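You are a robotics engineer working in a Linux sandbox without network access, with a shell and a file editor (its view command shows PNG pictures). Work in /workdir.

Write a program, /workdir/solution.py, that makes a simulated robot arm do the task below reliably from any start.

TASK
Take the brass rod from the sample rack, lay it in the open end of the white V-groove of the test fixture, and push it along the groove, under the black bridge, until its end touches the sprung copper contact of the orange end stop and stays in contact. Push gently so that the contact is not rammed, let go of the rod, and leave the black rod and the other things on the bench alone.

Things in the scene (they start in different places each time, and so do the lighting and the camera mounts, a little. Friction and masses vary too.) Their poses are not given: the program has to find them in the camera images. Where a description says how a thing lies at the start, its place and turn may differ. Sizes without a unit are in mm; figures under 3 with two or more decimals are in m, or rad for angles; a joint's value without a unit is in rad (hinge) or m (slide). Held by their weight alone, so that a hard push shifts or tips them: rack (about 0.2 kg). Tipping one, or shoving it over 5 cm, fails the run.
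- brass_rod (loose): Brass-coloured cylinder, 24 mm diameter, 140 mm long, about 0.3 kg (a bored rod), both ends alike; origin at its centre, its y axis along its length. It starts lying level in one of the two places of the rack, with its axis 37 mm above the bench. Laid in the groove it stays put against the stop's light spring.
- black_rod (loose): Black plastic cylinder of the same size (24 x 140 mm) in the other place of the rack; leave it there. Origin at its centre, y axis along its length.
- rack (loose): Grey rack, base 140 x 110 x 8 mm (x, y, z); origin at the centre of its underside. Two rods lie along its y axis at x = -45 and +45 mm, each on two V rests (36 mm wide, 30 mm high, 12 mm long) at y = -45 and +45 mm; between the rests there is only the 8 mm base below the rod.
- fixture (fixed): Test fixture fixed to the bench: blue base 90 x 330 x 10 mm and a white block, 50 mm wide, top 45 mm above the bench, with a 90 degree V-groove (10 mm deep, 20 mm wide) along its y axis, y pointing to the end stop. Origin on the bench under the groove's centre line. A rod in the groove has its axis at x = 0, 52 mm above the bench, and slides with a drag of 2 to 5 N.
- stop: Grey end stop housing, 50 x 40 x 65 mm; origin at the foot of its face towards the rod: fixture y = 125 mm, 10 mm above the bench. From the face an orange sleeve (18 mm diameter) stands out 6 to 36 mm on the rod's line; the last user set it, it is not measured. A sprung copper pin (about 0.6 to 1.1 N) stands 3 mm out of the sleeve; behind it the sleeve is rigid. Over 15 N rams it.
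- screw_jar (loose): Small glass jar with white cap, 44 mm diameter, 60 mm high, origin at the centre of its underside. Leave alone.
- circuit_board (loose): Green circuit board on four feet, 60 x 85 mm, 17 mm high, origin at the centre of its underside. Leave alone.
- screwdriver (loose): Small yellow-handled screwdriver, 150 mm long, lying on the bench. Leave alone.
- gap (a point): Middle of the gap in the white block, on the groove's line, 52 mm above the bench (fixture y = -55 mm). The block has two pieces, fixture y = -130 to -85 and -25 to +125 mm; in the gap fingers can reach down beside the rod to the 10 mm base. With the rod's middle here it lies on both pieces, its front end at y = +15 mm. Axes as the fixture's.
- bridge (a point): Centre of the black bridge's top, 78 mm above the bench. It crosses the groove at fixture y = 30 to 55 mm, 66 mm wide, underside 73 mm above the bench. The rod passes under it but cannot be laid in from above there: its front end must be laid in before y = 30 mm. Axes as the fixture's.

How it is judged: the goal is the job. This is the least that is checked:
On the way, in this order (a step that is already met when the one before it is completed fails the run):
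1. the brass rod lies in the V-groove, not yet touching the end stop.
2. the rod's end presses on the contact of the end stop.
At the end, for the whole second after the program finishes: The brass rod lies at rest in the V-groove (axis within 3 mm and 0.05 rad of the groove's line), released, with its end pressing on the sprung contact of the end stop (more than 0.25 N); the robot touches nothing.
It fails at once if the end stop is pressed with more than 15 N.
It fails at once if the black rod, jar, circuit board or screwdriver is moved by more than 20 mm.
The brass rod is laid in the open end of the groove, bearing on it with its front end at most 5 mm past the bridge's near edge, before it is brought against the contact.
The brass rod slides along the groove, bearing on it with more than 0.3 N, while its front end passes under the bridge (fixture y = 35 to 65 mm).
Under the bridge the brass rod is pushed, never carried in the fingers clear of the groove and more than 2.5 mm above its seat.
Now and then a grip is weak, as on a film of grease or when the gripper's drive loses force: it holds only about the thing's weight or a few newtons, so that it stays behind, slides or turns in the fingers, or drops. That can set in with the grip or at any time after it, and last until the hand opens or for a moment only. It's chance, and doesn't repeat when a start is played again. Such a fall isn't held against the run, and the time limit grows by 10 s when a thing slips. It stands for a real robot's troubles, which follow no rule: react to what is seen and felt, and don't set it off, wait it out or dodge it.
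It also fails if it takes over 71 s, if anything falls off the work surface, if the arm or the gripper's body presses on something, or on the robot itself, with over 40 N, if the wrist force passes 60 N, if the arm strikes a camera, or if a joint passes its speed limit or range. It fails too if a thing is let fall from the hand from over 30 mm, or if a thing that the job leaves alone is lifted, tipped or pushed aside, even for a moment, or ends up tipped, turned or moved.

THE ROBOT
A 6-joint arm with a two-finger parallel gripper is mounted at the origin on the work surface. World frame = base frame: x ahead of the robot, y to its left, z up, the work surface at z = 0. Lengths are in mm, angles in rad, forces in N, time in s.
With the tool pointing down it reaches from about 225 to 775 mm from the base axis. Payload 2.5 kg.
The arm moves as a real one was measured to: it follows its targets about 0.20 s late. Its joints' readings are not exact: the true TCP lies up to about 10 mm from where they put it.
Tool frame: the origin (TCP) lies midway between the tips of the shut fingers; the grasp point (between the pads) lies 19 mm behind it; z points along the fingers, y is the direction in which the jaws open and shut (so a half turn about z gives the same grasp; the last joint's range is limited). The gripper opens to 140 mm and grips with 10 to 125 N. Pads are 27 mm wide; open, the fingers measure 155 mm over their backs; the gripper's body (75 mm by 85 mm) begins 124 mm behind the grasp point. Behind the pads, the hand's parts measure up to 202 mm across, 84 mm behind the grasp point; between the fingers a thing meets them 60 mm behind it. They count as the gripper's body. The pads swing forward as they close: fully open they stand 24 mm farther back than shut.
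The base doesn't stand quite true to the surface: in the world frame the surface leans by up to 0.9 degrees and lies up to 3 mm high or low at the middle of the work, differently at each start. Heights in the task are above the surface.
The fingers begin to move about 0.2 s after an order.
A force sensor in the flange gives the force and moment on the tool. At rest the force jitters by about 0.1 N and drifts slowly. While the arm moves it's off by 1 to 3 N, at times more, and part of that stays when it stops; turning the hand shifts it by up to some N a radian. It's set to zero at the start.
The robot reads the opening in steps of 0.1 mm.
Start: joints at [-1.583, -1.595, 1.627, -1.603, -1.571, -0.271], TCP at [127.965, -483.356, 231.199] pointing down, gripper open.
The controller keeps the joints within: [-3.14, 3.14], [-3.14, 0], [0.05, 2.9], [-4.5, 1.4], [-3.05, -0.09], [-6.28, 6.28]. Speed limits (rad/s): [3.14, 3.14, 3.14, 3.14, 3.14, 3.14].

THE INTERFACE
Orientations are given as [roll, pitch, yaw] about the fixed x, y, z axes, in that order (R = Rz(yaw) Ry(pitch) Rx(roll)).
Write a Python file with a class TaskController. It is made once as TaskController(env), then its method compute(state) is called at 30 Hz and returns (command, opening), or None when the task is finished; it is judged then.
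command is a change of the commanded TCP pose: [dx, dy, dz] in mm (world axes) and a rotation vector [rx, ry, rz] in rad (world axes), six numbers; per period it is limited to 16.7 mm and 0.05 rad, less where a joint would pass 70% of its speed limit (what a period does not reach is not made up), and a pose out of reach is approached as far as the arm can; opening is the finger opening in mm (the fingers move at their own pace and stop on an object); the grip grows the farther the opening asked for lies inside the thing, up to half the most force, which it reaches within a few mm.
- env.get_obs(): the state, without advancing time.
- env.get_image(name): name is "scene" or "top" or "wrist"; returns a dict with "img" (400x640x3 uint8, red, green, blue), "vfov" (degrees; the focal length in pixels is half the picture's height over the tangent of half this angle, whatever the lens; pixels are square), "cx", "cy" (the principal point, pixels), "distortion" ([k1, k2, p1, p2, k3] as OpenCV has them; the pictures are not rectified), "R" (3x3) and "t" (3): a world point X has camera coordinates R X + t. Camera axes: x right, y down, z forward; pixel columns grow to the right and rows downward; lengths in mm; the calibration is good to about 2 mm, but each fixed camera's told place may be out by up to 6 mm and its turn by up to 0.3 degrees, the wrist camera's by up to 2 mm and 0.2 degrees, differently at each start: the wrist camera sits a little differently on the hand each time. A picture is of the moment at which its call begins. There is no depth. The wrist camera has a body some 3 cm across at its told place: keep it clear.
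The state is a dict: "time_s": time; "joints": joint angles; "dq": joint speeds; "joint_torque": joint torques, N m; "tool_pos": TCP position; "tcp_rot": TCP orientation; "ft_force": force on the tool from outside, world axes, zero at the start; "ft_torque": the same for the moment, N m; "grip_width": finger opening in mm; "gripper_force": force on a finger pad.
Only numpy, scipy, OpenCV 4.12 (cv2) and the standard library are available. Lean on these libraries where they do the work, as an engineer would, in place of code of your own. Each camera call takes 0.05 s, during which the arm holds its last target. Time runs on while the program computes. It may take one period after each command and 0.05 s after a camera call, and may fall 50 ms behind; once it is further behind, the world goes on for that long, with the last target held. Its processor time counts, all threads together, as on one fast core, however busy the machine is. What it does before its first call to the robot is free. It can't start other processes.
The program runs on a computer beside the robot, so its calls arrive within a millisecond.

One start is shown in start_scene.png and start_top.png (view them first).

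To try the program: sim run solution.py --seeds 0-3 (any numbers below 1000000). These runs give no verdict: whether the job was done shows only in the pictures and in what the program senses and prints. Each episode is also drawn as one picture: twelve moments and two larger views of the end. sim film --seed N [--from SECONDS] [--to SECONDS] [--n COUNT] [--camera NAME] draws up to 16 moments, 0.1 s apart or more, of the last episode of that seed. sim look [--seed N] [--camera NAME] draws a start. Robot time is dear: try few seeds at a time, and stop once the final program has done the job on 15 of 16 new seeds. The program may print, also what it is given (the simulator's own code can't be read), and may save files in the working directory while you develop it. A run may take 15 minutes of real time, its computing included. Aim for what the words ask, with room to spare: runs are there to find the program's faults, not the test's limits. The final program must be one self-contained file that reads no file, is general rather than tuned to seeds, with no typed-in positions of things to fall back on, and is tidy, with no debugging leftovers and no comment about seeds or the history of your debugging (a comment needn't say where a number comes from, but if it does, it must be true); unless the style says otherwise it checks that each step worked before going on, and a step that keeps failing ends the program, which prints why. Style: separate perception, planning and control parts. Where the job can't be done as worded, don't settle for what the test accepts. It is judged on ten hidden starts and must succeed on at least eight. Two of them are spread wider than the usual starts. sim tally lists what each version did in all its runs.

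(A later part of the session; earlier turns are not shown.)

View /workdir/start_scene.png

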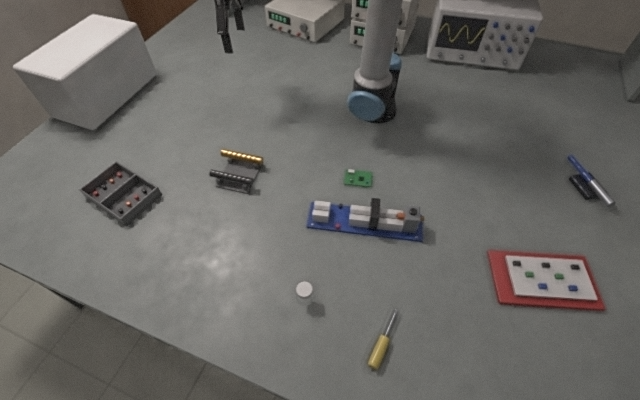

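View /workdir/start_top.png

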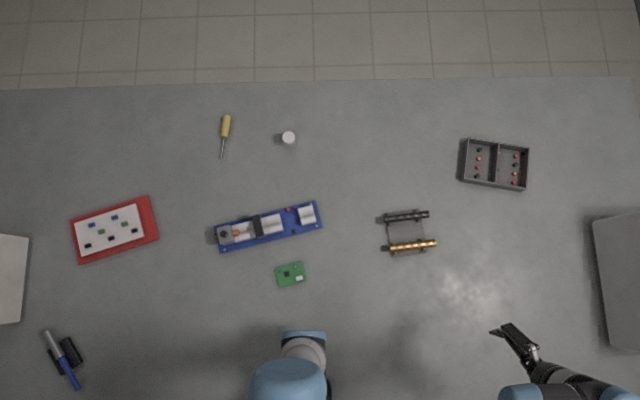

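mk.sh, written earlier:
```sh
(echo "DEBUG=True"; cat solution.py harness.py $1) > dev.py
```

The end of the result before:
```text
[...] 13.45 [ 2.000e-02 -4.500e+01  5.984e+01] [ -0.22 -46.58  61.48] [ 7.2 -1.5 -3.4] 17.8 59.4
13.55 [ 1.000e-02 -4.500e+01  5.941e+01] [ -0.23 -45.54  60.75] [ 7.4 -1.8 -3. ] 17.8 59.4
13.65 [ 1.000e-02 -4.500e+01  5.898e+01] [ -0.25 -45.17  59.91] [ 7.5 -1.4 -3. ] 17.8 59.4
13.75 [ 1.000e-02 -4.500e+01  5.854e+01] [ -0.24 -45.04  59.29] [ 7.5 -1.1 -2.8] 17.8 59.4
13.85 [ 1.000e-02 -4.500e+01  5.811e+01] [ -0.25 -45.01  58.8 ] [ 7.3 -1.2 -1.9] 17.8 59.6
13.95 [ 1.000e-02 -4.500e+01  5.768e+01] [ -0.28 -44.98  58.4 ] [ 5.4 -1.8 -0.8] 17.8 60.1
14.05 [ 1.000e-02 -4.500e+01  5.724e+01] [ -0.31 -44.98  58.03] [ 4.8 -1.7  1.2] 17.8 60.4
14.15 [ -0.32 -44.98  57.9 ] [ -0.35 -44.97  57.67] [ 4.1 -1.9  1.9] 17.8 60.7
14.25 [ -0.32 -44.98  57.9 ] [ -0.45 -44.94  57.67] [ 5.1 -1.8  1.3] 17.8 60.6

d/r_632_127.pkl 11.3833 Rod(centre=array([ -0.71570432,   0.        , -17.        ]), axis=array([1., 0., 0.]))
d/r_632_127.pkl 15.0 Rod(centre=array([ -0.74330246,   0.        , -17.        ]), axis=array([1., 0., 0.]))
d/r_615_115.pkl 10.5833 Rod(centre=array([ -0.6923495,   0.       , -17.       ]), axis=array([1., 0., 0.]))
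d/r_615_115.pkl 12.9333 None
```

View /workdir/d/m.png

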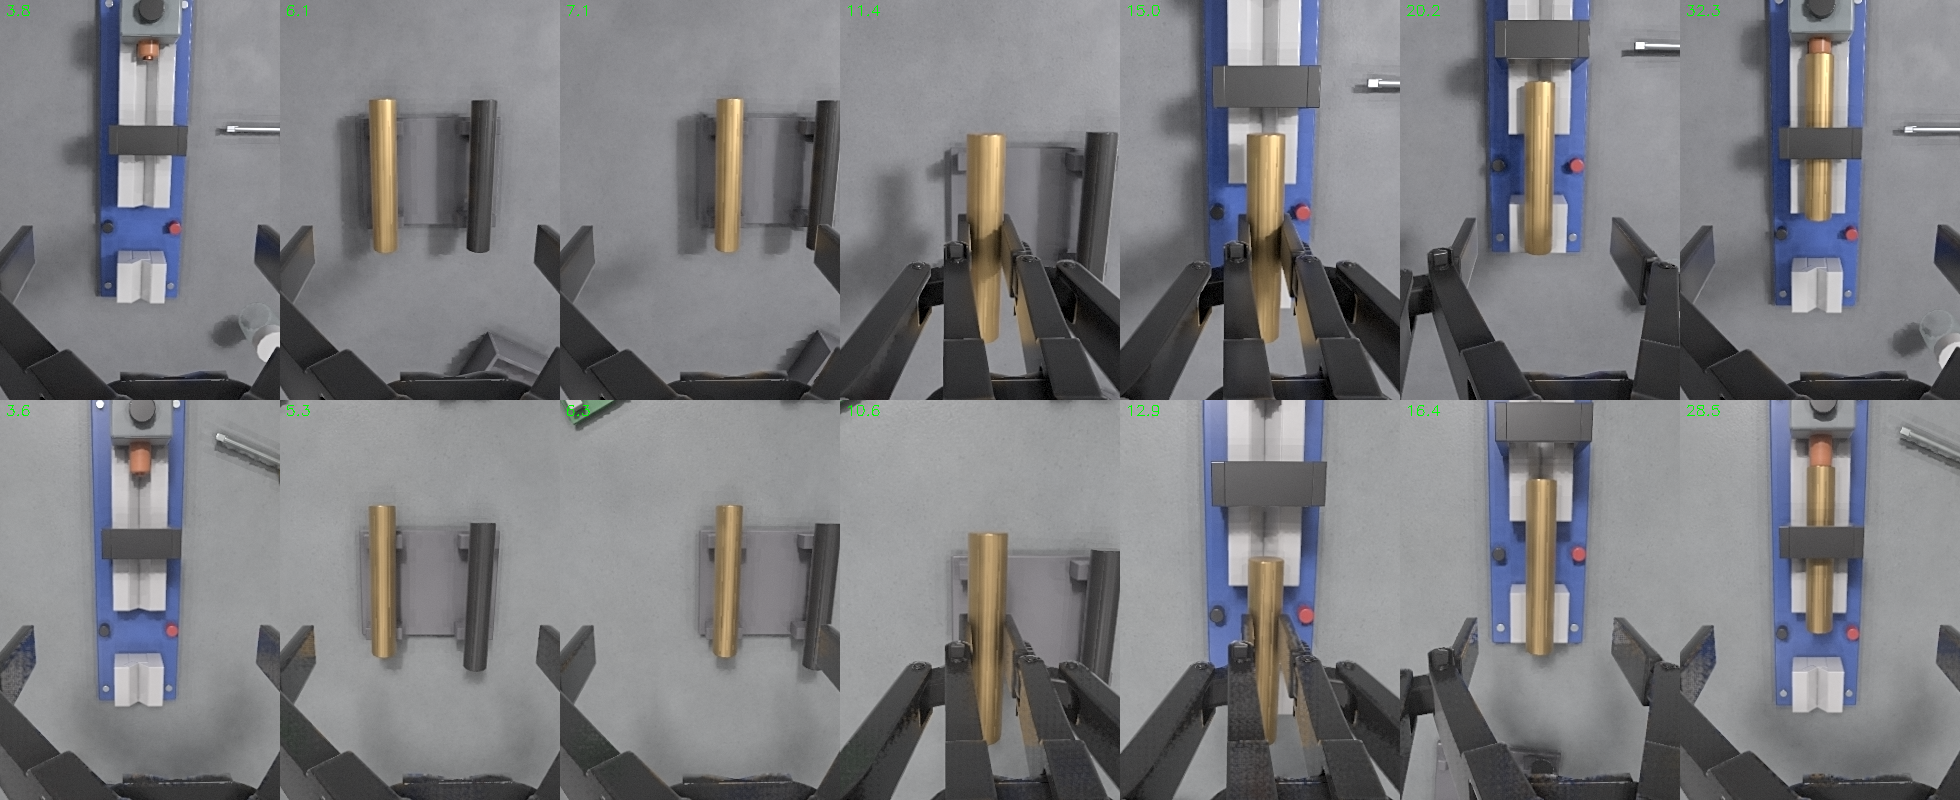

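```bash
cd /workdir; t(){ (echo "NN=$3;OPEN=$4"; sed "s/COND/$2/" t2.py) > t3.py; sh mk.sh t3.py; sim run dev.py --seeds $1 ; }
t 46 "a.position[2]-s.gripped_at[2]>8" 12 23.2; t 23 "togo<135" 7 32
```

```bash
cd /workdir; sed -n '1,330p' solution.py
```

```bash
cd /workdir; sed -n '331,$p' solution.py
```

```text
seed 46: ran (43.08 s)
  peaks (forces smoothed over 0.04 s; joint_speed as a share of its limit): {'wrist_N': 6.95, 'joint_speed': 0.23}
  printed:
      3.8 s  fixture at [519.9 -15.4   3.8], sleeve stands out 13.8 mm
      6.3 s  rod at [ 609.8 -253.2   47.4], tilted -0.00 rad
    TAMPER 9.8833 0.3151168254017307 197.1648147234606
     10.1 s  the grip gave way as the rod was lifted
     18.3 s  rod at [ 609.1 -253.2   47.2], tilted -0.00 rad
     27.6 s  rod set down +2.7 mm from the expected height, with 8.1 N
     29.8 s  the rod lies in the groove
     39.1 s  pushed with 4.3 N, 1.2 N of it drag
     41.7 s  the rod's end is -0.3 mm from the sleeve by touch, -0.9 mm by sight
     41.7 s  finished
    d/r_519_-15.pkl
seed 46 drawn, picture: /workdir/pics/film_27_46.png
1 run
seed 23: ran (51.93 s)
  peaks (forces smoothed over 0.04 s; joint_speed as a share of its limit): {'wrist_N': 17.86, 'joint_speed': 0.34}
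  printed:
      3.5 s  fixture at [566.1 167.9   6.8], sleeve stands out 25.2 mm
      6.8 s  rod at [ 581.2 -357.8   49.3], tilted -0.00 rad
    TAMPER 13.5333 337.5450939487887 130.69482498393631
     14.2 s  the hand met something unexpected
     19.8 s  rod at [529.5 -49.3  21.5], tilted -0.00 rad
     23.0 s  the grip gave way as the rod was lifted
     27.9 s  rod at [528.9 -49.4  21.1], tilted -0.00 rad
     36.6 s  rod set down +1.5 mm from the expected height, with 6.5 N
     38.9 s  the rod lies in the groove
     47.9 s  pushed with 5.2 N, 2.0 N of it drag
     50.6 s  the rod's end is -0.4 mm from the sleeve by touch, -1.3 mm by sight
     50.6 s  finished
    d/r_566_167.pkl
seed 23 drawn, picture: /workdir/pics/film_28_23.png
1 run
```

```text
"""Lay the brass rod in the fixture's V-groove and push it up to the sprung contact.

PERCEPTION finds things roughly in the fixed cameras and fits their outlines in
the wrist camera, PLANNING turns the poses into hand poses, CONTROL moves the
arm under force watch, and TASK runs the steps and checks each of them.
Lengths are in mm, angles in rad, forces in N, times in s.
"""
from collections import deque
from dataclasses import dataclass

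import cv2
import numpy as np
from scipy.optimize import least_squares
from scipy.spatial.transform import Rotation

cv2.setNumThreads(1)

X, Y, Z = np.eye(3)

ROD_RADIUS, ROD_HALF = 12.0, 70.0
RACK_AXIS_Z, RACK_PITCH = 37.0, 90.0

# The fixture, in its own frame.
BASE_HALF_X, BASE_Y, BASE_Z = 45.0, (-145.0, 185.0), 10.0
BLOCK_HALF_X, BLOCK_Z = 25.0, 45.0
PIECES_Y = ((-130.0, -85.0), (-25.0, 125.0))
BRIDGE_HALF_X, BRIDGE_Y, BRIDGE_Z = 33.0, (30.0, 55.0), 78.0
GAP_Y, SEAT_Z, STOP_Y = -55.0, 52.0, 125.0
SLEEVE_REACH, PIN_TRAVEL = (6.0, 36.0), 3.0

# The hand.
PAD_HALF_WIDTH, PAD_THICKNESS = 13.5, 7.5
FULL_OPENING, FULL_OPEN_SETBACK = 140.0, 24.0


class StepFailed(Exception):
    """A step did not work; the message says why."""


class Bumped(StepFailed):
    """The hand, or the rod in it, met something during a free move."""


def unit(v):
    return v / np.linalg.norm(v, axis=-1, keepdims=True)


def heading(yaw):
    return np.array([np.cos(yaw), np.sin(yaw), 0.0])


def yaw_of(direction):
    return np.arctan2(direction[1], direction[0])


def reach_of(point):
    return np.hypot(point[0], point[1])


def tilt_of(direction):
    return np.arcsin(direction[2])


@dataclass
class Pose:
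    p: np.ndarray
    R: np.ndarray

    def to_world(self, local):
        return np.asarray(local, float) @ self.R.T + self.p

    def to_local(self, world):
        return (np.asarray(world, float) - self.p) @ self.R


@dataclass
class Rod:
    centre: np.ndarray
    axis: np.ndarray

    def at(self, s):
        return self.centre + np.multiply.outer(s, self.axis)

    def seen_from(self, frame):
        return Rod(frame.to_local(self.centre), self.axis @ frame.R)

    def placed_by(self, frame):
        return Rod(frame.to_world(self.centre), frame.R @ self.axis)

    def pointing(self, direction):
        return Rod(self.centre, self.axis if self.axis @ direction >= 0 else -self.axis)


# =============================================================================
# PERCEPTION
# =============================================================================

class View:
    """One calibrated picture with the colour measures used on it."""

    def __init__(self, shot, shift=np.zeros(3)):
        self.R = np.asarray(shot["R"], float)
        self.t = np.asarray(shot["t"], float) - self.R @ shift
        self.eye = -self.R.T @ self.t
        self.height, self.width = shot["img"].shape[:2]
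        f = self.height / 2 / np.tan(np.radians(shot["vfov"]) / 2)
        self.K = np.array([[f, 0, shot["cx"]], [0, f, shot["cy"]], [0, 0, 1]])
        self.distortion = np.asarray(shot["distortion"], float)

        # Most of every picture is grey, which gives the white balance.
        img = cv2.GaussianBlur(shot["img"].astype(np.float32), (0, 0), 0.7) + 1
        pixels = img[::8, ::8].reshape(-1, 3)
        img /= np.median(pixels / pixels.mean(axis=1, keepdims=True), axis=0)
        r, g, b = cv2.split(img)
        grey = np.median(pixels)
        self.light = (r + g + b) / (3 * grey)
        self.dark = -self.light
        self.blue = (b - np.maximum(r, g)) / (b + g)
        self.brass = np.minimum(r - b, 2 * (g - b)) / (r + b + 20)
        # This one levels off both ways, so that neither the rod's shading nor the blue base shifts its outline.
        self.warm = np.maximum(np.tanh((r - b) / (0.35 * grey)), -0.15)
        self.green = (g - np.maximum(r, b)) / (g + r + 20)
        self.orange = (r - g) / (r + g + 20)

    def project(self, points):
        points = np.asarray(points, float).reshape(-1, 3)
        pixels, _ = cv2.projectPoints(points, cv2.Rodrigues(self.R)[0], self.t, self.K, self.distortion)
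        return pixels.reshape(-1, 2)

    def rays(self, pixels):
        pixels = np.asarray(pixels, float).reshape(-1, 1, 2)
        flat = cv2.undistortPoints(pixels, self.K, self.distortion).reshape(-1, 2)
        return unit(np.c_[flat, np.ones(len(flat))] @ self.R)

    def on_level(self, pixels, z):
        rays = self.rays(pixels)
        return self.eye + rays * (z - self.eye[2]) / rays[:, 2:]

    def shows(self, pixels, margin=0):
        return np.all((pixels >= margin) & (pixels < np.array([self.width, self.height]) - 1 - margin), axis=-1)


def sample(channel, pixels):
    pixels = np.asarray(pixels, np.float32)
    grid = pixels.reshape(len(pixels), -1, 2)
    values = cv2.remap(channel, grid, None, cv2.INTER_LINEAR, borderMode=cv2.BORDER_REPLICATE)
    return values.reshape(pixels.shape[:-1])


@dataclass
class Bar:
    """The least rectangle round a patch of colour, laid on a level plane."""
    centre: np.ndarray
    yaw: float
    length: float
    width: float


def find_bars(view, mask, z, closing):
    mask = cv2.morphologyEx(mask.astype(np.uint8), cv2.MORPH_OPEN, np.ones((2, 2), np.uint8), anchor=(0, 0))
    mask = cv2.morphologyEx(mask, cv2.MORPH_CLOSE, np.ones((closing, closing), np.uint8))
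    for contour in cv2.findContours(mask, cv2.RETR_EXTERNAL, cv2.CHAIN_APPROX_NONE)[0]:
        if len(contour) >= 22:
            centre, (a, b), degrees = cv2.minAreaRect(view.on_level(contour, z)[:, :2].astype(np.float32))
            yaw = np.radians(degrees) + (np.pi / 2 if a < b else 0)
            yield Bar(np.r_[centre, z], yaw, max(a, b), min(a, b))


@dataclass
class Edge:
    """Model points on an outline, across which the named colour measure falls outwards."""
    points: np.ndarray
    along: np.ndarray
    outward: np.ndarray
    channel: str

    @classmethod
    def straight(cls, start, end, outward, channel, spacing=4.0):
        start, end = np.array(start, float), np.array(end, float)
        count = max(3, int(np.linalg.norm(end - start) / spacing))
        return cls(np.linspace(start, end, count), unit(end - start), np.array(outward, float), channel)

    def placed_by(self, pose):
        return Edge(pose.to_world(self.points), self.along @ pose.R.T, self.outward @ pose.R.T, self.channel)


LEAST_EDGE_SLOPE = {"light": 0.04, "dark": 0.04, "blue": 0.015, "warm": 0.05}


def match_edge(view, edge, reach):
    """Search across an edge: the pixels found, the search directions, and which points were found."""
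    pixels = view.project(edge.points)
    normal = unit(view.project(edge.points + edge.along) - pixels)[:, ::-1] * [1, -1]
    normal *= np.sign(np.sum(normal * (view.project(edge.points + edge.outward) - pixels), axis=1))[:, None]
    step = 0.5
    offsets = np.arange(-reach - 1, reach + 1 + step, step)
    profile = sample(getattr(view, edge.channel), pixels[:, None] + offsets[:, None] * normal[:, None])
    slope = (profile[:, :-2] - profile[:, 2:]) / (2 * step)
    peak = np.argmax(slope[:, 1:-1], axis=1) + 1
    before, top, after = (slope[np.arange(len(peak)), peak + k] for k in (-1, 0, 1))
    found = (top > LEAST_EDGE_SLOPE[edge.channel]) & (top >= before) & (top >= after)
    shift = offsets[peak + 1] + step * 0.5 * (after - before) / np.maximum(2 * top - before - after, 1e-6)
    return pixels + shift[:, None] * normal, normal, found & view.shows(pixels, reach)


def fit_outline(views, outline, spread, reaches):
    """Find the parameters, zero give or take `spread`, that put outline(parameters, view) on the pictures.

    Returns them with, for each edge, the share of its points that lie on an edge in the picture.
    """
    spread = np.asarray(spread, float)
    x = np.zeros(len(spread))
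    for reach in reaches:
        matches = []
        for view in views:
            per_edge = [match_edge(view, edge, reach) for edge in outline(x * spread, view)]
            matches.append([np.concatenate(part) for part in zip(*per_edge)])

        def misses(x):
            out = []
            for view, (pixels, normal, found) in zip(views, matches):
                model = view.project(np.vstack([edge.points for edge in outline(x * spread, view)]))
                out.append(np.where(found, np.sum((model - pixels) * normal, axis=1), 0.0))
            return np.concatenate(out)

        def costs(x, scale=max(0.6, reach / 5)):
            miss = misses(x) / scale
            return np.r_[np.sign(miss) * np.sqrt(np.log1p(miss ** 2)), x]

        x = least_squares(costs, x, method="lm", xtol=1e-3, ftol=1e-3, max_nfev=60).x
    good = np.concatenate([found for _, _, found in matches]) & (np.abs(misses(x)) < 1.5)
    sizes = [len(edge.points) for view in views for edge in outline(x * spread, view)]
    return x * spread, np.array([part.mean() for part in np.split(good, np.cumsum(sizes)[:-1])])


def wrist_camera_error(view, hand):
    """How far the wrist camera sits from its told place, in the tool frame, judged by the fully open fingertips."""
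    inner, outer = FULL_OPENING / 2, FULL_OPENING / 2 + PAD_THICKNESS
    tip, w = -FULL_OPEN_SETBACK, PAD_HALF_WIDTH
    edges = []
    for side in (-1, 1):
        edges += [Edge.straight((w - 3, side * inner, tip), (3 - w, side * inner, tip), -side * Y, "dark", 2),
                  Edge.straight((w, side * outer, tip - 4), (w, side * outer, tip - 30), side * Y, "dark", 2),
                  Edge.straight((w, side * (inner + 2), tip), (w, side * (outer - 2), tip), X, "dark", 1)]
    x, support = fit_outline([view], lambda x, _: [e.placed_by(Pose(hand.to_world(x), hand.R)) for e in edges],
                             [3, 3, 3], (8, 3))
    return -x if support.mean() > 0.6 and np.abs(x).max() < 5 else np.zeros(3)


# --- the fixture ---

def fixture_edges():
    edges = []
    (rear0, rear1), (main0, _) = PIECES_Y
    for side in (-1, 1):
        x = side * BLOCK_HALF_X
        for y0, y1 in ((rear0 + 3, rear1 - 3), (main0 + 3, 10), (75, 115)):
            edges.append(Edge.straight((x, y0, BLOCK_Z), (x, y1, BLOCK_Z), side * X, "light"))
        for y in (rear0, main0):
            edges.append(Edge.straight((side * 15, y, BLOCK_Z), (side * 23, y, BLOCK_Z), -Y, "light", 1.5))
        x = side * BASE_HALF_X
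        edges.append(Edge.straight((x, BASE_Y[0] + 10, BASE_Z), (x, STOP_Y, BASE_Z), side * X, "blue", 20))
    for y, outward in zip(BRIDGE_Y, (-Y, Y)):
        edges.append(Edge.straight((-18, y, BRIDGE_Z), (18, y, BRIDGE_Z), outward, "dark", 3))
    return edges


FIXTURE_EDGES = fixture_edges()


def match_fixture(view, pose, reach):
    """Slide a drawing of where the fixture is blue over the picture: the best pose and its score."""
    drawing = np.zeros((view.height, view.width), np.float32)
    faces = [(BASE_HALF_X + 12, (BASE_Y[0] - 12, BASE_Y[1] + 12), BASE_Z, -0.5), (BASE_HALF_X, BASE_Y, BASE_Z, 1.0),
             (BLOCK_HALF_X, PIECES_Y[0], BLOCK_Z, -1.0), (BLOCK_HALF_X, (PIECES_Y[1][0], STOP_Y + 40), BLOCK_Z, -1.0),
             (BRIDGE_HALF_X, BRIDGE_Y, BRIDGE_Z, -1.0)]
    for half, (y0, y1), z, value in faces:
        corners = pose.to_world([(-half, y0, z), (half, y0, z), (half, y1, z), (-half, y1, z)])
        cv2.fillConvexPoly(drawing, np.round(view.project(corners)).astype(np.int32), value)
    blue = cv2.copyMakeBorder(np.clip(view.blue / 0.12, 0, 1), *[reach] * 4, cv2.BORDER_CONSTANT)
    _, best, _, corner = cv2.minMaxLoc(cv2.matchTemplate(blue, drawing, cv2.TM_CCORR))
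    middle = pose.to_world([0, 0, BLOCK_Z])
    moved = view.on_level(view.project(middle) + corner - reach, middle[2])[0]
    return Pose(pose.p + moved - middle, pose.R), best / max(drawing.clip(0).sum(), 1.0)


def spot_fixture(view):
    """The fixture's rough pose from a fixed camera, or None."""
    length = BASE_Y[1] - BASE_Y[0]
    bars = [bar for level in (0.05, 0.08, 0.12) for bar in find_bars(view, view.blue > level, BASE_Z, 9)]
    bar = min(bars, key=lambda b: abs(b.length - length) + 2 * abs(b.width - 2 * BASE_HALF_X), default=None)
    if bar is None or abs(bar.length - length) > 70:
        return None
    options = []
    for yaw in (bar.yaw, bar.yaw + np.pi):
        origin = bar.centre - heading(yaw) * np.mean(BASE_Y) - BASE_Z * Z
        options.append(match_fixture(view, Pose(origin, Rotation.from_euler("z", yaw - np.pi / 2).as_matrix()), 10))
    return max(options, key=lambda option: option[1])[0]


def fit_fixture(views, guess, spread, reaches):
    """The fixture's pose from wrist pictures, or None. `spread` is in x, y, z and the turns about them."""
    def pose(x):
        return Pose(guess.to_world(x[:3]), guess.R @ Rotation.from_rotvec(x[3:]).as_matrix())

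    def outline(x, _):
        placed = pose(x)
        return [edge.placed_by(placed) for edge in FIXTURE_EDGES]

    x, support = fit_outline(views, outline, spread, reaches)
    return pose(x) if support.mean() > 0.45 else None


def measure_sleeve(view, fixture):
    """Fixture y of the sleeve's free end, or None. It is read beside the pin."""
    ys = np.arange(STOP_Y - SLEEVE_REACH[1] - 10, STOP_Y - 2, 0.25)
    lines = [[(x, y, SEAT_Z + 5.5) for y in ys] for x in (-6.5, 6.5)]
    profile = sample(view.orange, view.project(fixture.to_world(lines))).reshape(2, -1).mean(axis=0)
    if profile.max() < 0.07:
        return None
    return ys[np.argmax(profile > profile.max() / 2)]


# --- the rods ---

DARK_RIM = 0.3          # of the rod's flanks, too dark to show their colour
LEAST_TILT = 0.1        # a resting rod that seems tilted by less is taken to lie level


def rod_edges(rod, eye, span):
```

```text
    """The silhouette between two places on the axis: both flanks, then the ends that are included."""
    sight = eye - rod.centre
    across = sight - (sight @ rod.axis) * rod.axis
    up = unit(across)
    side = np.cross(rod.axis, up)
    lean = ROD_RADIUS / np.linalg.norm(across)
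    places = rod.at(np.linspace(span[0] + 4, span[1] - 4, 24))
    edges = [Edge(places + (ROD_RADIUS - DARK_RIM) * (k * np.sqrt(1 - lean ** 2) * side + lean * up), rod.axis, k * side, "warm")
             for k in (-1, 1)]
    angles = np.linspace(-0.7, 0.7, 9)[:, None]
    for s in span:
        if abs(s) == ROD_HALF:
            outward = np.sign(s) * rod.axis
            rim = -up if (eye - rod.at(s)) @ outward > 0 else up
            edges.append(Edge(rod.at(s) + (ROD_RADIUS - 0.5) * (np.cos(angles) * rim + np.sin(angles) * side),
                              np.cos(angles) * side - np.sin(angles) * rim, outward, "warm"))
    return edges


def fit_rod(views, guess, spread, reaches, span=(-ROD_HALF, ROD_HALF)):
    """The rod and each edge's support. `spread` is along, sideways, up, in yaw and in tilt."""
    side = unit(np.cross(Z, guess.axis))
    frame = np.array([guess.axis, side, np.cross(guess.axis, side)])

    def rod(x):
        return Rod(guess.centre + x[:3] @ frame, unit(np.r_[1, x[3:]] @ frame))

    x, support = fit_outline(views, lambda x, view: rod_edges(rod(x), view.eye, span), spread, reaches)
    return rod(x), support


def spot_rods(view, z, closing=3):
    """Brass patches of about the rod's size, taken to lie level at height z; the likeliest first."""
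    bars = [bar for level in (0.06, 0.10) for bar in find_bars(view, view.brass > level, z, closing)]
    bars = [bar for bar in bars if 105 < bar.length < 175 and 10 < bar.width < 42]
    bars.sort(key=lambda bar: abs(bar.length - 2 * ROD_HALF) + abs(bar.width - 2 * ROD_RADIUS))
    return [Rod(bar.centre, heading(bar.yaw)) for bar in bars]


def triangulate_rod(views, guess):
    """The rod near `guess` from two wrist pictures taken a side step apart, or None."""
    ends = []
    for view in views:
        near = [rod for rod in spot_rods(view, guess.centre[2]) if np.linalg.norm(rod.centre - guess.centre) < 70]
        if not near:
            return None
        ends.append(near[0].pointing(guess.axis).at(np.array([-ROD_HALF, ROD_HALF])))
    sights = np.array([unit(end - view.eye) for end, view in zip(ends, views)])
    points = []
    for pair in sights.transpose(1, 0, 2):
        reach = np.linalg.lstsq(np.c_[pair[0], -pair[1]], views[1].eye - views[0].eye, rcond=None)[0]
        points.append(views[0].eye + reach[0] * pair[0])
    rod = Rod(np.mean(points, axis=0), unit(points[1] - points[0]))
    for reaches in ((10, 5), (4, 3)):
        rod, support = fit_rod(views, rod, [10, 10, 20, 0.1, 0.2], reaches)
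    if abs(tilt_of(rod.axis)) < LEAST_TILT:
        level = Rod(rod.centre, heading(yaw_of(rod.axis)))
        rod, support = fit_rod(views, level, [5, 5, 10, 0.05, 0.001], (4, 3))
    return rod if support.reshape(len(views), -1).mean(axis=0).min() > 0.4 else None


def find_rod_in_groove(view, fixture, middle_y, span):
    """The rod lying in the groove with its middle near this fixture y, or None."""
    guess = Rod(fixture.to_world([0, middle_y, SEAT_Z]), fixture.R[:, 1])
    rod, support = fit_rod([view], guess, [10, 3, 0.3, 0.03, 0.002], (14, 5, 3), span)
    return rod if support.min() > 0.3 and lies_in_groove(rod, fixture) else None


def fit_held_rod(view, hand, expected):
    """The gripped rod in the tool frame, or None. The pads leave it free to slide, sink and tilt only."""
    def rod(x):
        tilt = tilt_of(expected.axis) + x[2]
        return Rod(expected.centre + [x[0], x[3], x[1]], np.array([np.cos(tilt), 0, np.sin(tilt)]))

    def outline(x, _):
        placed = rod(x).placed_by(hand)
        ahead = rod_edges(placed, view.eye, (PAD_HALF_WIDTH + 4 - expected.centre[0], ROD_HALF))
        return ahead + rod_edges(placed, view.eye, (-ROD_HALF, 0))[2:]      # the rear end peeps out between the links

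    x, support = fit_outline([view], outline, [10, 6, 0.1, 0.7], (25, 10, 5, 3))
    if support[:3].min() < 0.4:
        return None
    # The rear end's height is measured well, the front end's only roughly, by its width.
    slipped = abs(x[1] - ROD_HALF * x[2]) > 4 or abs(x[1] + ROD_HALF * x[2]) > 20
    return rod([x[0], x[1] * slipped, x[2] * slipped, 0])


def black_rod_side(view, rod):
    """The level direction from the brass rod in the rack to the black one."""
    side = np.cross(rod.axis, Z)
    line = rod.at(np.linspace(-45, 45, 10))

    def darkness(k):
        return max(sample(view.dark, view.project(line + k * d * side)).mean() for d in RACK_PITCH + np.arange(-8, 9, 4))

    return max((-1, 1), key=darkness) * side


# --- the things to leave alone ---

def spot_clutter(view):
    """The circuit board, the jar's cap and the screwdriver's handle, as bars lying at the height of their tops."""
    surroundings = cv2.medianBlur(cv2.convertScaleAbs(view.light, alpha=100), 41) / 100
    kinds = ((view.green > 0.08, 17, (60, 110), (40, 85)),
             (view.light > 1.2 * surroundings, 60, (28, 58), (28, 58)),
             (view.brass > 0.08, 25, (55, 105), (12, 42)))
    return [bar for mask, top, length, width in kinds for bar in find_bars(view, mask, top, 3)
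            if length[0] < bar.length < length[1] and width[0] < bar.width < width[1]]


# =============================================================================
# PLANNING
# =============================================================================

GRIP_DEPTH, LEAST_GRIP_DEPTH = 17.0, 4.0     # of the fingertips below the rod's axis
TIP_CLEARANCE = 4.0
CARRY_CLEARANCE = 22.0                       # under the carried rod
LOOK_HEIGHT = 125.0                          # of the TCP above the bench; clears all things on it
REACH = (225.0, 860.0)                       # from the base axis, close above the bench
PUSH_Z = SEAT_Z + 2.0                        # fingertips midway between the block's top and the rod's


@dataclass
class Hand:
    """A pose of the downward tool whose x axis has this yaw and rises by this pitch."""
    p: np.ndarray
    yaw: float
    pitch: float = 0.0

    @property
    def rotation(self):
        return Rotation.from_euler("xyz", [np.pi, -self.pitch, self.yaw])

    @property
    def pose(self):
        return Pose(self.p, self.rotation.as_matrix())

    def moved(self, by):
        return Hand(self.p + by, self.yaw, self.pitch)

    def at_height(self, z):
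        return self.moved((z - self.p[2]) * Z)

    def towards(self, other, share):
        return Hand(*(a + share * (b - a) for a, b in
                      ((self.p, other.p), (self.yaw, other.yaw), (self.pitch, other.pitch))))

    def unwound(self, previous):
        """The same pose, with the yaw that the last joint reaches soonest from `previous` within its range."""
        def joint(hand, yaw):
            return np.arctan2(hand.p[1], hand.p[0]) - yaw
        yaws = [yaw for yaw in self.yaw + 2 * np.pi * np.arange(-2, 3) if abs(joint(self, yaw)) < 5.0]
        return Hand(self.p, min(yaws, key=lambda yaw: abs(joint(self, yaw) - joint(previous, previous.yaw))), self.pitch)


class Bench:
    """What stands on the bench, as boxes, to tell how high it is at a place."""

    def __init__(self, fixture, rod, to_black_rod, clutter):
        self.fixture = fixture
        self.rack = Pose(rod.centre + to_black_rod * RACK_PITCH / 2 - RACK_AXIS_Z * Z,
                         np.array([to_black_rod, np.cross(Z, to_black_rod), Z]).T)
        half = RACK_PITCH / 2
        self.boxes = [(fixture, (-x, x), y, top) for x, y, top in (
            (BASE_HALF_X, BASE_Y, BASE_Z), (BRIDGE_HALF_X, BRIDGE_Y, BRIDGE_Z),
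            *((BLOCK_HALF_X, y, BLOCK_Z) for y in PIECES_Y),
            (10, (STOP_Y - SLEEVE_REACH[1], STOP_Y), SEAT_Z + 9), (25, (STOP_Y, BASE_Y[1]), 92))]
        self.boxes += [(fixture, x, (GAP_Y - 7, GAP_Y + 7), 28) for x in ((-42, -29), (29, 42))]    # terminal posts
        self.boxes += [(self.rack, (-70, 70), (-55, 55), 8),
                       (self.rack, (half - ROD_RADIUS, half + ROD_RADIUS), (-80, 80), RACK_AXIS_Z + ROD_RADIUS)]
        self.boxes += [(self.rack, (x - 18, x + 18), (y - 6, y + 6), 38) for x in (-half, half) for y in (-45, 45)]
        for bar in clutter:
            x, y, _ = fixture.to_local(bar.centre)
            on_fixture = abs(x) < BASE_HALF_X + 10 and BASE_Y[0] - 10 < y < BASE_Y[1] + 10
            on_rack = np.abs(self.rack.to_local(bar.centre)[:2]).max() < 85
            if not (on_fixture or on_rack):     # else it is a bright part of one of these
                pose = Pose(np.r_[bar.centre[:2], self.level(bar.centre)], Rotation.from_euler("z", bar.yaw).as_matrix())
                x, y = bar.length / 2 + 6, bar.width / 2 + 6
                self.boxes.append((pose, (-x, x), (-y, y), bar.centre[2]))

    def level(self, point):
        """The bench's height as the arm reckons it, interpolated between the fixture and the rack."""
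        a, b = self.fixture.p, self.rack.p
        share = (point - a)[:2] @ (b - a)[:2] / np.sum((b - a)[:2] ** 2)
        return a[2] + np.clip(share, 0, 1) * (b - a)[2]

    def top(self, points, margin):
        """The height of the highest thing within `margin` of the points, seen from above."""
        points = np.reshape(points, (-1, 3))
        top = self.level(points.mean(axis=0))
        for pose, (x0, x1), (y0, y1), height in self.boxes:
            x, y, _ = pose.to_local(points).T
            if np.any((x > x0 - margin) & (x < x1 + margin) & (y > y0 - margin) & (y < y1 + margin)):
                top = max(top, pose.p[2] + height)
        return top


@dataclass
class Grasp:
    hand: Hand
    opening: float
    held: Rod       # the rod in the tool frame


def plan_grasp(rod, bench):
    """The deepest grasp near the rod's middle with room for the fingers, or None.

    The offsets tried are those that still let the fingers into the fixture's gap.
    """
    best, best_score = None, -np.inf
    for sense in (1, -1):
        aimed = rod.pointing(sense * bench.fixture.R[:, 1])
        pitch = tilt_of(aimed.axis) if abs(tilt_of(aimed.axis)) > LEAST_TILT / 2 else 0.0
        for offset in (0, 8, -8, 15, -15, 24, 32, 40):
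            for opening in (52.0, 36.0):
                hand = Hand(aimed.at(offset), yaw_of(aimed.axis), pitch)
                pads = [(x, side * y, z) for x in np.linspace(-PAD_HALF_WIDTH, PAD_HALF_WIDTH, 5) for side in (-1, 1)
                        for y in np.linspace(ROD_RADIUS + 3, opening / 2 + PAD_THICKNESS, 5) for z in (0, GRIP_DEPTH)]
                room = hand.p[2] - bench.top(hand.pose.to_world(pads), 2.5)
                if abs(room - ROD_RADIUS) < 5 and pitch == 0:
                    room = ROD_RADIUS       # the rod lies on what is under the fingers
                depth = min(GRIP_DEPTH, room - TIP_CLEARANCE - PAD_HALF_WIDTH * abs(np.sin(pitch)))
                score = min(depth, 12) - 0.15 * abs(offset) + 0.1 * opening + sense
                if depth >= LEAST_GRIP_DEPTH and score > best_score:
                    hand = hand.moved(depth * hand.pose.R[:, 2])
                    held = Rod(np.array([-offset, 0.0, -depth]), X)
                    best, best_score = Grasp(hand, opening, held), score
    return best


def holds_well(held):
    """The rod lies nearly square in the fingers, with enough pad below its axis."""
    between_pads = held.at(-held.centre[0] / held.axis[0])
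    return abs(tilt_of(held.axis)) < 0.25 and between_pads[2] < -LEAST_GRIP_DEPTH / 2


def plan_lay(held, fixture):
    """The hand pose that seats the held rod in the open end of the groove, the fingers in the gap."""
    along = fixture.R[:, 1]
    hand = Hand(np.zeros(3), yaw_of(along), np.clip(tilt_of(held.axis), -0.5, 0.5))
    centre = hand.pose.to_world(held.centre)
    fingers_y = np.clip(GAP_Y - centre @ along, GAP_Y - 10, GAP_Y + 10)
    middle_y = min(fingers_y + centre @ along, BRIDGE_Y[0] - 7 - ROD_HALF)
    return hand.moved(fixture.to_world([0, middle_y, SEAT_Z]) - centre)


def plan_carry(start, held, bench):
    """The level route from `start` to above the seat, its first pose straight above `start`.

    Where there is room, the rod is lined up behind the fixture and comes in along the groove.
    """
    seat = plan_lay(held, bench.fixture)
    behind = seat.moved((PIECES_Y[0][0] - 10 - ROD_HALF - GAP_Y) * bench.fixture.R[:, 1])
    below = held.placed_by(behind.pose).at(np.linspace(-ROD_HALF, ROD_HALF, 9))
    on_the_way = (behind.p - start.p) @ bench.fixture.R[:, 1] > 0
    clear = bench.top(below, ROD_RADIUS) < bench.level(behind.p) + 2 * BASE_Z
    route = [start, behind, seat] if on_the_way and clear and reach_of(behind.p) > REACH[0] + 50 else [start, seat]
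    hands = [a.towards(b.unwound(a), share) for a, b in zip(route, route[1:]) for share in np.linspace(0, 1, 25)]
    swept = np.array([held.placed_by(hand.pose).at(np.linspace(-ROD_HALF, ROD_HALF, 9)) for hand in hands])
    hang = max(np.max(hand.p[2] - points[:, 2]) for hand, points in zip(hands, swept)) + ROD_RADIUS
    height = max(bench.top(swept, ROD_RADIUS + 2), bench.fixture.p[2] + BLOCK_Z) + CARRY_CLEARANCE + hang
    return [hand.at_height(height) for hand in route]


def within_reach(hand):
    """A pose for looking, drawn in towards the base if need be; the raised hand reaches less far."""
    limit = REACH[1] - 0.3 * hand.p[2]
    return hand.moved(-max(0.0, reach_of(hand.p) - limit) * heading(yaw_of(hand.p)))


def lies_in_groove(rod, fixture):
    """A rod can only rest in the groove's bottom or well off it, so the bounds allow for the cameras."""
    local = rod.seen_from(fixture).pointing(Y)
    return (abs(local.centre[0]) < 4.5 and abs(local.centre[2] - SEAT_Z) < 7 and local.axis[1] > np.cos(0.07)
            and PIECES_Y[0][0] < local.centre[1] < STOP_Y)


# =============================================================================
# CONTROL
# =============================================================================

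PERIOD = 1 / 30
TURN_SPEED = 1.4


class Arm:
    """Keeps the commanded pose and opening. Its motions are generators that yield one command a period."""

    def __init__(self, state):
        self.forces = deque(maxlen=60)
        self.sense(state)
        self.target = Hand(self.position, state["tcp_rot"][2])
        self.commanded = self.pose.R
        self.opening = FULL_OPENING

    def sense(self, state):
        self.time = state["time_s"]
        self.position = np.array(state["tool_pos"], float)
        self.pose = Pose(self.position, Rotation.from_euler("xyz", state["tcp_rot"]).as_matrix())
        self.width, self.pad_force = state["grip_width"], state["gripper_force"]
        self.forces.append(np.array(state["ft_force"], float))

    def force(self, samples):
        return np.mean(list(self.forces)[-samples:], axis=0)

    def command(self, hand):
< truncated lines 307-387 >
...f.opening in np.r_[np.linspace(start, opening, count), [opening] * 10]:
            yield self.command(self.target.moved(0.3 * Z * ((self.force(1) - rest)[2] > 10)))


# =============================================================================
# TASK
# =============================================================================

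GRIP_OPENING = 2 * ROD_RADIUS - 9       # asked for; far enough inside the rod for a full grip
RELEASE_OPENING = 40.0
FIRM_GRIP = 40.0                        # on a pad
BEARING_FORCE = 4.0                     # a little over the rod's weight
PICK_TRIES, PUSH_TRIES = 4, 3
CARRY_SPEED, LOWER_SPEED, PUSH_SPEED, CREEP_SPEED = 220.0, 13.0, 45.0, 3.0
CREEP_DISTANCE = 8.0                    # before the expected touch on the sleeve
JAM_FORCE = 11.0
SLEEVE_FORCE = 2.5                      # above the drag: more than the pin's spring can give


class TaskController:
    def __init__(self, env):
        self.env = env
        self.arm = None
        self.camera_error = np.zeros(3)     # of the wrist camera's told place, in the tool frame
        self.fixture = self.sleeve_y = self.bench = self.home = self.gripped_at = None
        self.steps = self.run()

    def compute(self, state):
        if self.arm is None:
            self.arm = Arm(state)
        else:
            self.arm.sense(state)
        return next(self.steps, None)

    def report(self, text):
        print(f"{self.arm.time:5.1f} s  {text}")

    def look(self, camera="wrist"):
        shift = self.arm.pose.R @ self.camera_error if camera == "wrist" else np.zeros(3)
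        return View(self.env.get_image(camera), shift)

    def over_fixture(self, y, z):
        return Hand(self.fixture.to_world([0, y, z]), yaw_of(self.fixture.R[:, 1]))

    def run(self):
        try:
            rod = yield from self.survey()
            rod = yield from self.bring_to_groove(rod)
            yield from self.push_home(rod)
            self.report("finished")
        except StepFailed as failure:
            self.report(f"stopped: {failure}")
            yield from self.arm.wait(0.3)

    # --- finding things ---

    def survey(self):
        """Locate the fixture, its sleeve, the rack and the rod. Returns the rod."""
        self.home = self.arm.target
        self.camera_error = wrist_camera_error(self.look(), self.arm.pose)
        for camera in ("top", "scene", "top"):
            view = self.look(camera)
            self.fixture, rods = spot_fixture(view), spot_rods(view, RACK_AXIS_Z)
            if self.fixture and rods:
                break
        else:
            raise StepFailed("the fixed cameras do not show the fixture and the brass rod")
        yield from self.survey_fixture()
        rod = yield from self.inspect_rod(rods[0])
        if rod is None:
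            raise StepFailed("the wrist camera does not show the brass rod in the rack")
        side = np.cross(rod.axis, Z)
        side = unit(side) * np.sign(side @ black_rod_side(view, rods[0]))
        clutter = spot_clutter(view)
        for bar in clutter:
            bar.centre[:2] += (rod.centre - rods[0].centre)[:2]     # the fixed camera's error, as found at the rod
        self.bench = Bench(self.fixture, rod, side, clutter)
        return rod

    def survey_fixture(self):
        for y, z in ((-15, 145), (0, 170), (-20, 160)):
            yield from self.arm.go(self.over_fixture(y, z))
            view = self.look()
            guess, _ = match_fixture(view, self.fixture, 45)
            fixture = fit_fixture([view], guess, [8, 8, 10, 0.01, 0.01, 0.05], (8, 4, 2))
            if fixture:
                self.fixture, self.sleeve_y = fixture, measure_sleeve(view, fixture)
                if self.sleeve_y:
                    self.report(f"fixture at {fixture.p.round(1)}, sleeve stands out {STOP_Y - self.sleeve_y:.1f} mm")
                    return
        raise StepFailed("the wrist camera does not show the fixture and its sleeve")

    def inspect_rod(self, guess):
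        """Measure the resting rod from two places above it. Returns it, or None."""
        self.arm.opening = FULL_OPENING
        guess = guess.pointing(self.fixture.R[:, 1])
        above = Hand(guess.centre - 25 * guess.axis, yaw_of(guess.axis)).at_height(self.fixture.p[2] + LOOK_HEIGHT)
        inward = above.pose.R[:, 1] * -np.sign(above.pose.R[:, 1] @ above.p)
        for rise in (0, 25):
            outer = within_reach(above.moved(rise * Z - 30 * inward))
            views = []
            for place in sorted((outer, outer.moved(60 * inward)), key=lambda h: np.linalg.norm(h.p - self.arm.position)):
                yield from self.arm.go(place)
                views.append(self.look())
            rod = triangulate_rod(views, guess)
            if rod:
                self.report(f"rod at {rod.centre.round(1)}, tilted {tilt_of(rod.axis):.2f} rad")
                return rod
        return None

    def search_rod(self):
        """Find the rod wherever it has come to rest: under the hand first, then with the arm out of the way."""
        arm = self.arm
        level = self.fixture.p[2]
        yield from arm.move(arm.target.at_height(level + LOOK_HEIGHT), 300)
        arm.opening = FULL_OPENING
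        raised = Hand(arm.target.p - 30 * heading(arm.target.yaw), arm.target.yaw).at_height(level + LOOK_HEIGHT + 60)
        for place, cameras in ((within_reach(raised), ("wrist", "top", "scene")), (self.home, ("top", "scene"))):
            yield from arm.go(place)
            for camera in cameras:
                guess = yield from self.watch_rod(camera)
                if guess:
                    rod = yield from self.inspect_rod(guess)
                    if rod:
                        return rod
        raise StepFailed("the brass rod is lost")

    def watch_rod(self, camera):
        """The rod's rough pose in one camera once it has stopped rolling, or None."""
        last = None
        for _ in range(15):
            rods = spot_rods(self.look(camera), self.fixture.p[2] + 30)
            rods = [rod for rod in rods if REACH[0] < reach_of(rod.centre) < REACH[1]]
            if not rods:
                return None
            if last and np.linalg.norm(rods[0].centre - last.centre) < 2:
                break
            last = rods[0]
            yield from self.arm.wait(0.25)
        return rods[0]

    # --- from the rack to the groove ---

    def bring_to_groove(self, rod):
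        """Pick the rod up and lay it in, from wherever a slip leaves it. Returns it lying in the groove."""
        for _ in range(PICK_TRIES):
            try:
                laid = yield from self.transfer(rod)
            except Bumped as bump:
                self.report(bump)
                laid = None
                yield from self.arm.wait(0.3)
            if laid is None:
                yield from self.give_up_grip()
            rod = (yield from self.check_laid(laid)) if laid else None
            rod = rod or (yield from self.search_rod())
            if lies_in_groove(rod, self.fixture):
                self.report("the rod lies in the groove")
                return rod.pointing(self.fixture.R[:, 1])
        raise StepFailed("the rod could not be laid in the groove")

    def rod_lost(self):
        return self.arm.width < GRIP_OPENING + 2.5

    def grip_weak(self):
        return self.rod_lost() or self.arm.pad_force < FIRM_GRIP

    def transfer(self, rod):
        """One try at moving the rod to the groove. Returns where it was let go there, or None."""
        arm = self.arm
        grasp = plan_grasp(rod, self.bench)
        if grasp is None:
            raise StepFailed("there is no room for the fingers beside the rod")
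        if not (yield from self.grip(grasp)):
            self.report("no firm grip on the rod")
            return None

        lifted = yield from arm.move(plan_carry(arm.target, grasp.held, self.bench)[0], 90, self.grip_weak)
        held = (yield from self.see_held(grasp.held)) if lifted else None
        if held is None or self.grip_weak() or not holds_well(held):
            self.report("the grip gave way as the rod was lifted")
            return None

        for place in plan_carry(arm.target, held, self.bench):
            if not (yield from arm.move(place, CARRY_SPEED, self.rod_lost)):
                break
        held = (yield from self.see_held(held)) or held
        if self.rod_lost():
            self.report("the rod slipped out of the fingers on the way")
            return None
        return (yield from self.lay(held))

    def grip(self, grasp):
        arm = self.arm
        down = grasp.hand.pose.R[:, 2]
        arm.opening = grasp.opening
        yield from arm.go(grasp.hand.moved(-70 * down), tolerance=2.0)
        rest = arm.force(3)
        if not (yield from arm.move(grasp.hand, 100, abort=lambda: (rest - arm.force(2)) @ down > 8)):
            return False
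        yield from arm.settle(0.5)
        yield from arm.set_fingers(GRIP_OPENING, 60)
        self.gripped_at = arm.target.p
        return not self.grip_weak() and arm.width < 2 * ROD_RADIUS + 2

    def see_held(self, held):
        """Look at the rod in the fingers. Returns it in the tool frame, or None if it is not seen there."""
        yield from self.arm.settle(1.0)
        return None if self.rod_lost() else fit_held_rod(self.look(), self.arm.pose, held)

    def lay(self, held):
        """Lower the rod until the groove bears it and let go. Returns the rod as it was let go."""
        arm = self.arm
        seat = plan_lay(held, self.fixture)
        yield from arm.move(seat.at_height(arm.target.p[2]), 150)
        rest = arm.force(3)
        if not (yield from arm.feel(-Z, arm.target.p[2] - seat.p[2] - 4, LOWER_SPEED, BEARING_FORCE, rest, self.rod_lost)):
            yield from arm.feel(-Z, 11, LOWER_SPEED / 3, BEARING_FORCE, rest, self.rod_lost)
        self.report(f"rod set down {arm.position[2] - seat.p[2]:+.1f} mm from the expected height, "
                    f"with {(arm.force(2) - rest)[2]:.1f} N")
        yield from arm.wait(0.1)
        rod = held.placed_by(arm.pose)
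        yield from arm.set_fingers(RELEASE_OPENING, 50)
        return rod

    def give_up_grip(self):
        """Open the hand; if the rod is still in it, set it down on what lies below first."""
        arm = self.arm
        if arm.opening > GRIP_OPENING or self.rod_lost():
            return
        yield from arm.settle(1.0)
        floor = self.bench.level(arm.position) + TIP_CLEARANCE
        if np.linalg.norm((arm.position - self.gripped_at)[:2]) < 5:
            floor = self.gripped_at[2]
        yield from arm.feel(-Z, arm.target.p[2] - floor, LOWER_SPEED, BEARING_FORCE + 1, arm.force(3), self.rod_lost)
        yield from arm.set_fingers(RELEASE_OPENING, 50)

    def check_laid(self, rod):
        """Rise and look at the rod just let go. Returns it if it is in the groove, else None."""
        middle_y = self.fixture.to_local(rod.centre)[1]
        yield from self.arm.move(self.arm.target.at_height(self.fixture.p[2] + 95), 250)
        self.arm.opening = 90.0
        yield from self.arm.go(self.over_fixture(middle_y - 35, 105))
        return find_rod_in_groove(self.look(), self.fixture, middle_y, (-ROD_HALF, ROD_HALF))

    # --- along the groove ---

    def push_home(self, rod):
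        for _ in range(PUSH_TRIES):
            felt, middle_y = yield from self.push(rod)
            rod, seen_gap = yield from self.check_pushed(middle_y)
            gap = self.sleeve_y - middle_y - ROD_HALF
            self.report(f"the rod's end is {gap:.1f} mm from the sleeve by touch, {seen_gap:.1f} mm by sight")
            if felt and gap < PIN_TRAVEL + 1 and seen_gap < max(gap, 0) + 1.5:
                if gap > PIN_TRAVEL * 0.6:
                    self.report("warning: the rod rests against the contact, but its pin gave little or not at all")
                return
        raise StepFailed("the rod does not come up to the contact")

    def push(self, rod):
        """Push on the rod's rear end with the shut fingers until the sleeve behind the pin is felt.

        Returns whether a firm stop was felt, and the fixture y that the rod's middle has reached.
        """
        arm, along = self.arm, self.fixture.R[:, 1]
        behind = ROD_HALF + PAD_HALF_WIDTH      # the TCP behind the rod's middle while pushing
        touch_y = self.fixture.to_local(rod.centre)[1] - behind
        home_y = self.sleeve_y - ROD_HALF - behind
        creep_y = home_y - CREEP_DISTANCE
        start_y = min(touch_y - 7, creep_y - 2)

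        arm.opening = 0.0
        yield from arm.go(self.over_fixture(start_y, 100), tolerance=1.0)
        yield from arm.go(self.over_fixture(start_y, PUSH_Z), 100)
        yield from arm.wait(0.15)
        free = arm.force(5)

        def load():
            return (free - arm.force(2)) @ along

        def hand_y():
            return self.fixture.to_local(arm.position)[1]

        if touch_y + 3 < creep_y:
            yield from arm.move(self.over_fixture(touch_y + 3, PUSH_Z), 20)
        if not (yield from arm.move(self.over_fixture(creep_y, PUSH_Z), PUSH_SPEED, abort=lambda: load() > JAM_FORCE)):
            yield from arm.move(arm.target.moved(-8 * along), 60)
            raise StepFailed("the rod jams in the groove")

        # The drag is read at the creeping speed, just short of the pin.
        felt = yield from arm.feel(along, 2.0, CREEP_SPEED, JAM_FORCE - 2, free)
        drag = arm.force(12)
        felt = felt or (yield from arm.feel(along, CREEP_DISTANCE + 3, CREEP_SPEED, SLEEVE_FORCE, drag))
        if felt and hand_y() < home_y - PIN_TRAVEL / 2 and load() < JAM_FORCE - 3:
            # Short of the sleeve, so it may only be a rough spot.
            felt = yield from arm.feel(along, CREEP_DISTANCE, CREEP_SPEED, 2 * SLEEVE_FORCE, drag)
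        middle_y = hand_y() + behind
        self.report(f"pushed with {load():.1f} N, {(free - drag) @ along:.1f} N of it drag")

        yield from arm.move(arm.target.moved(-1.5 * along), 5)      # unload slowly, so that the rod does not spring back
        yield from arm.move(arm.target.moved(-7 * along), 60)
        yield from arm.settle(3.0)
        return felt, middle_y

    def check_pushed(self, middle_y):
        """Rise and look. Returns the rod and the gap between its front end and the sleeve."""
        yield from self.arm.move(self.arm.target.at_height(self.fixture.p[2] + 100), 250)
        self.arm.opening = FULL_OPENING
        for rise in (0, 20):
            yield from self.arm.go(self.over_fixture(-15, LOOK_HEIGHT + rise))
            view = self.look()
            fixture = fit_fixture([view], self.fixture, [3, 3, 3, 0.005, 0.005, 0.01], (4, 2)) or self.fixture
            rod = find_rod_in_groove(view, fixture, middle_y, (-ROD_HALF, ROD_HALF - 10))
            if rod:
                return rod, self.sleeve_y - fixture.to_local(rod.centre)[1] - ROD_HALF
        raise StepFailed("the rod is not seen in the groove after the push")
```

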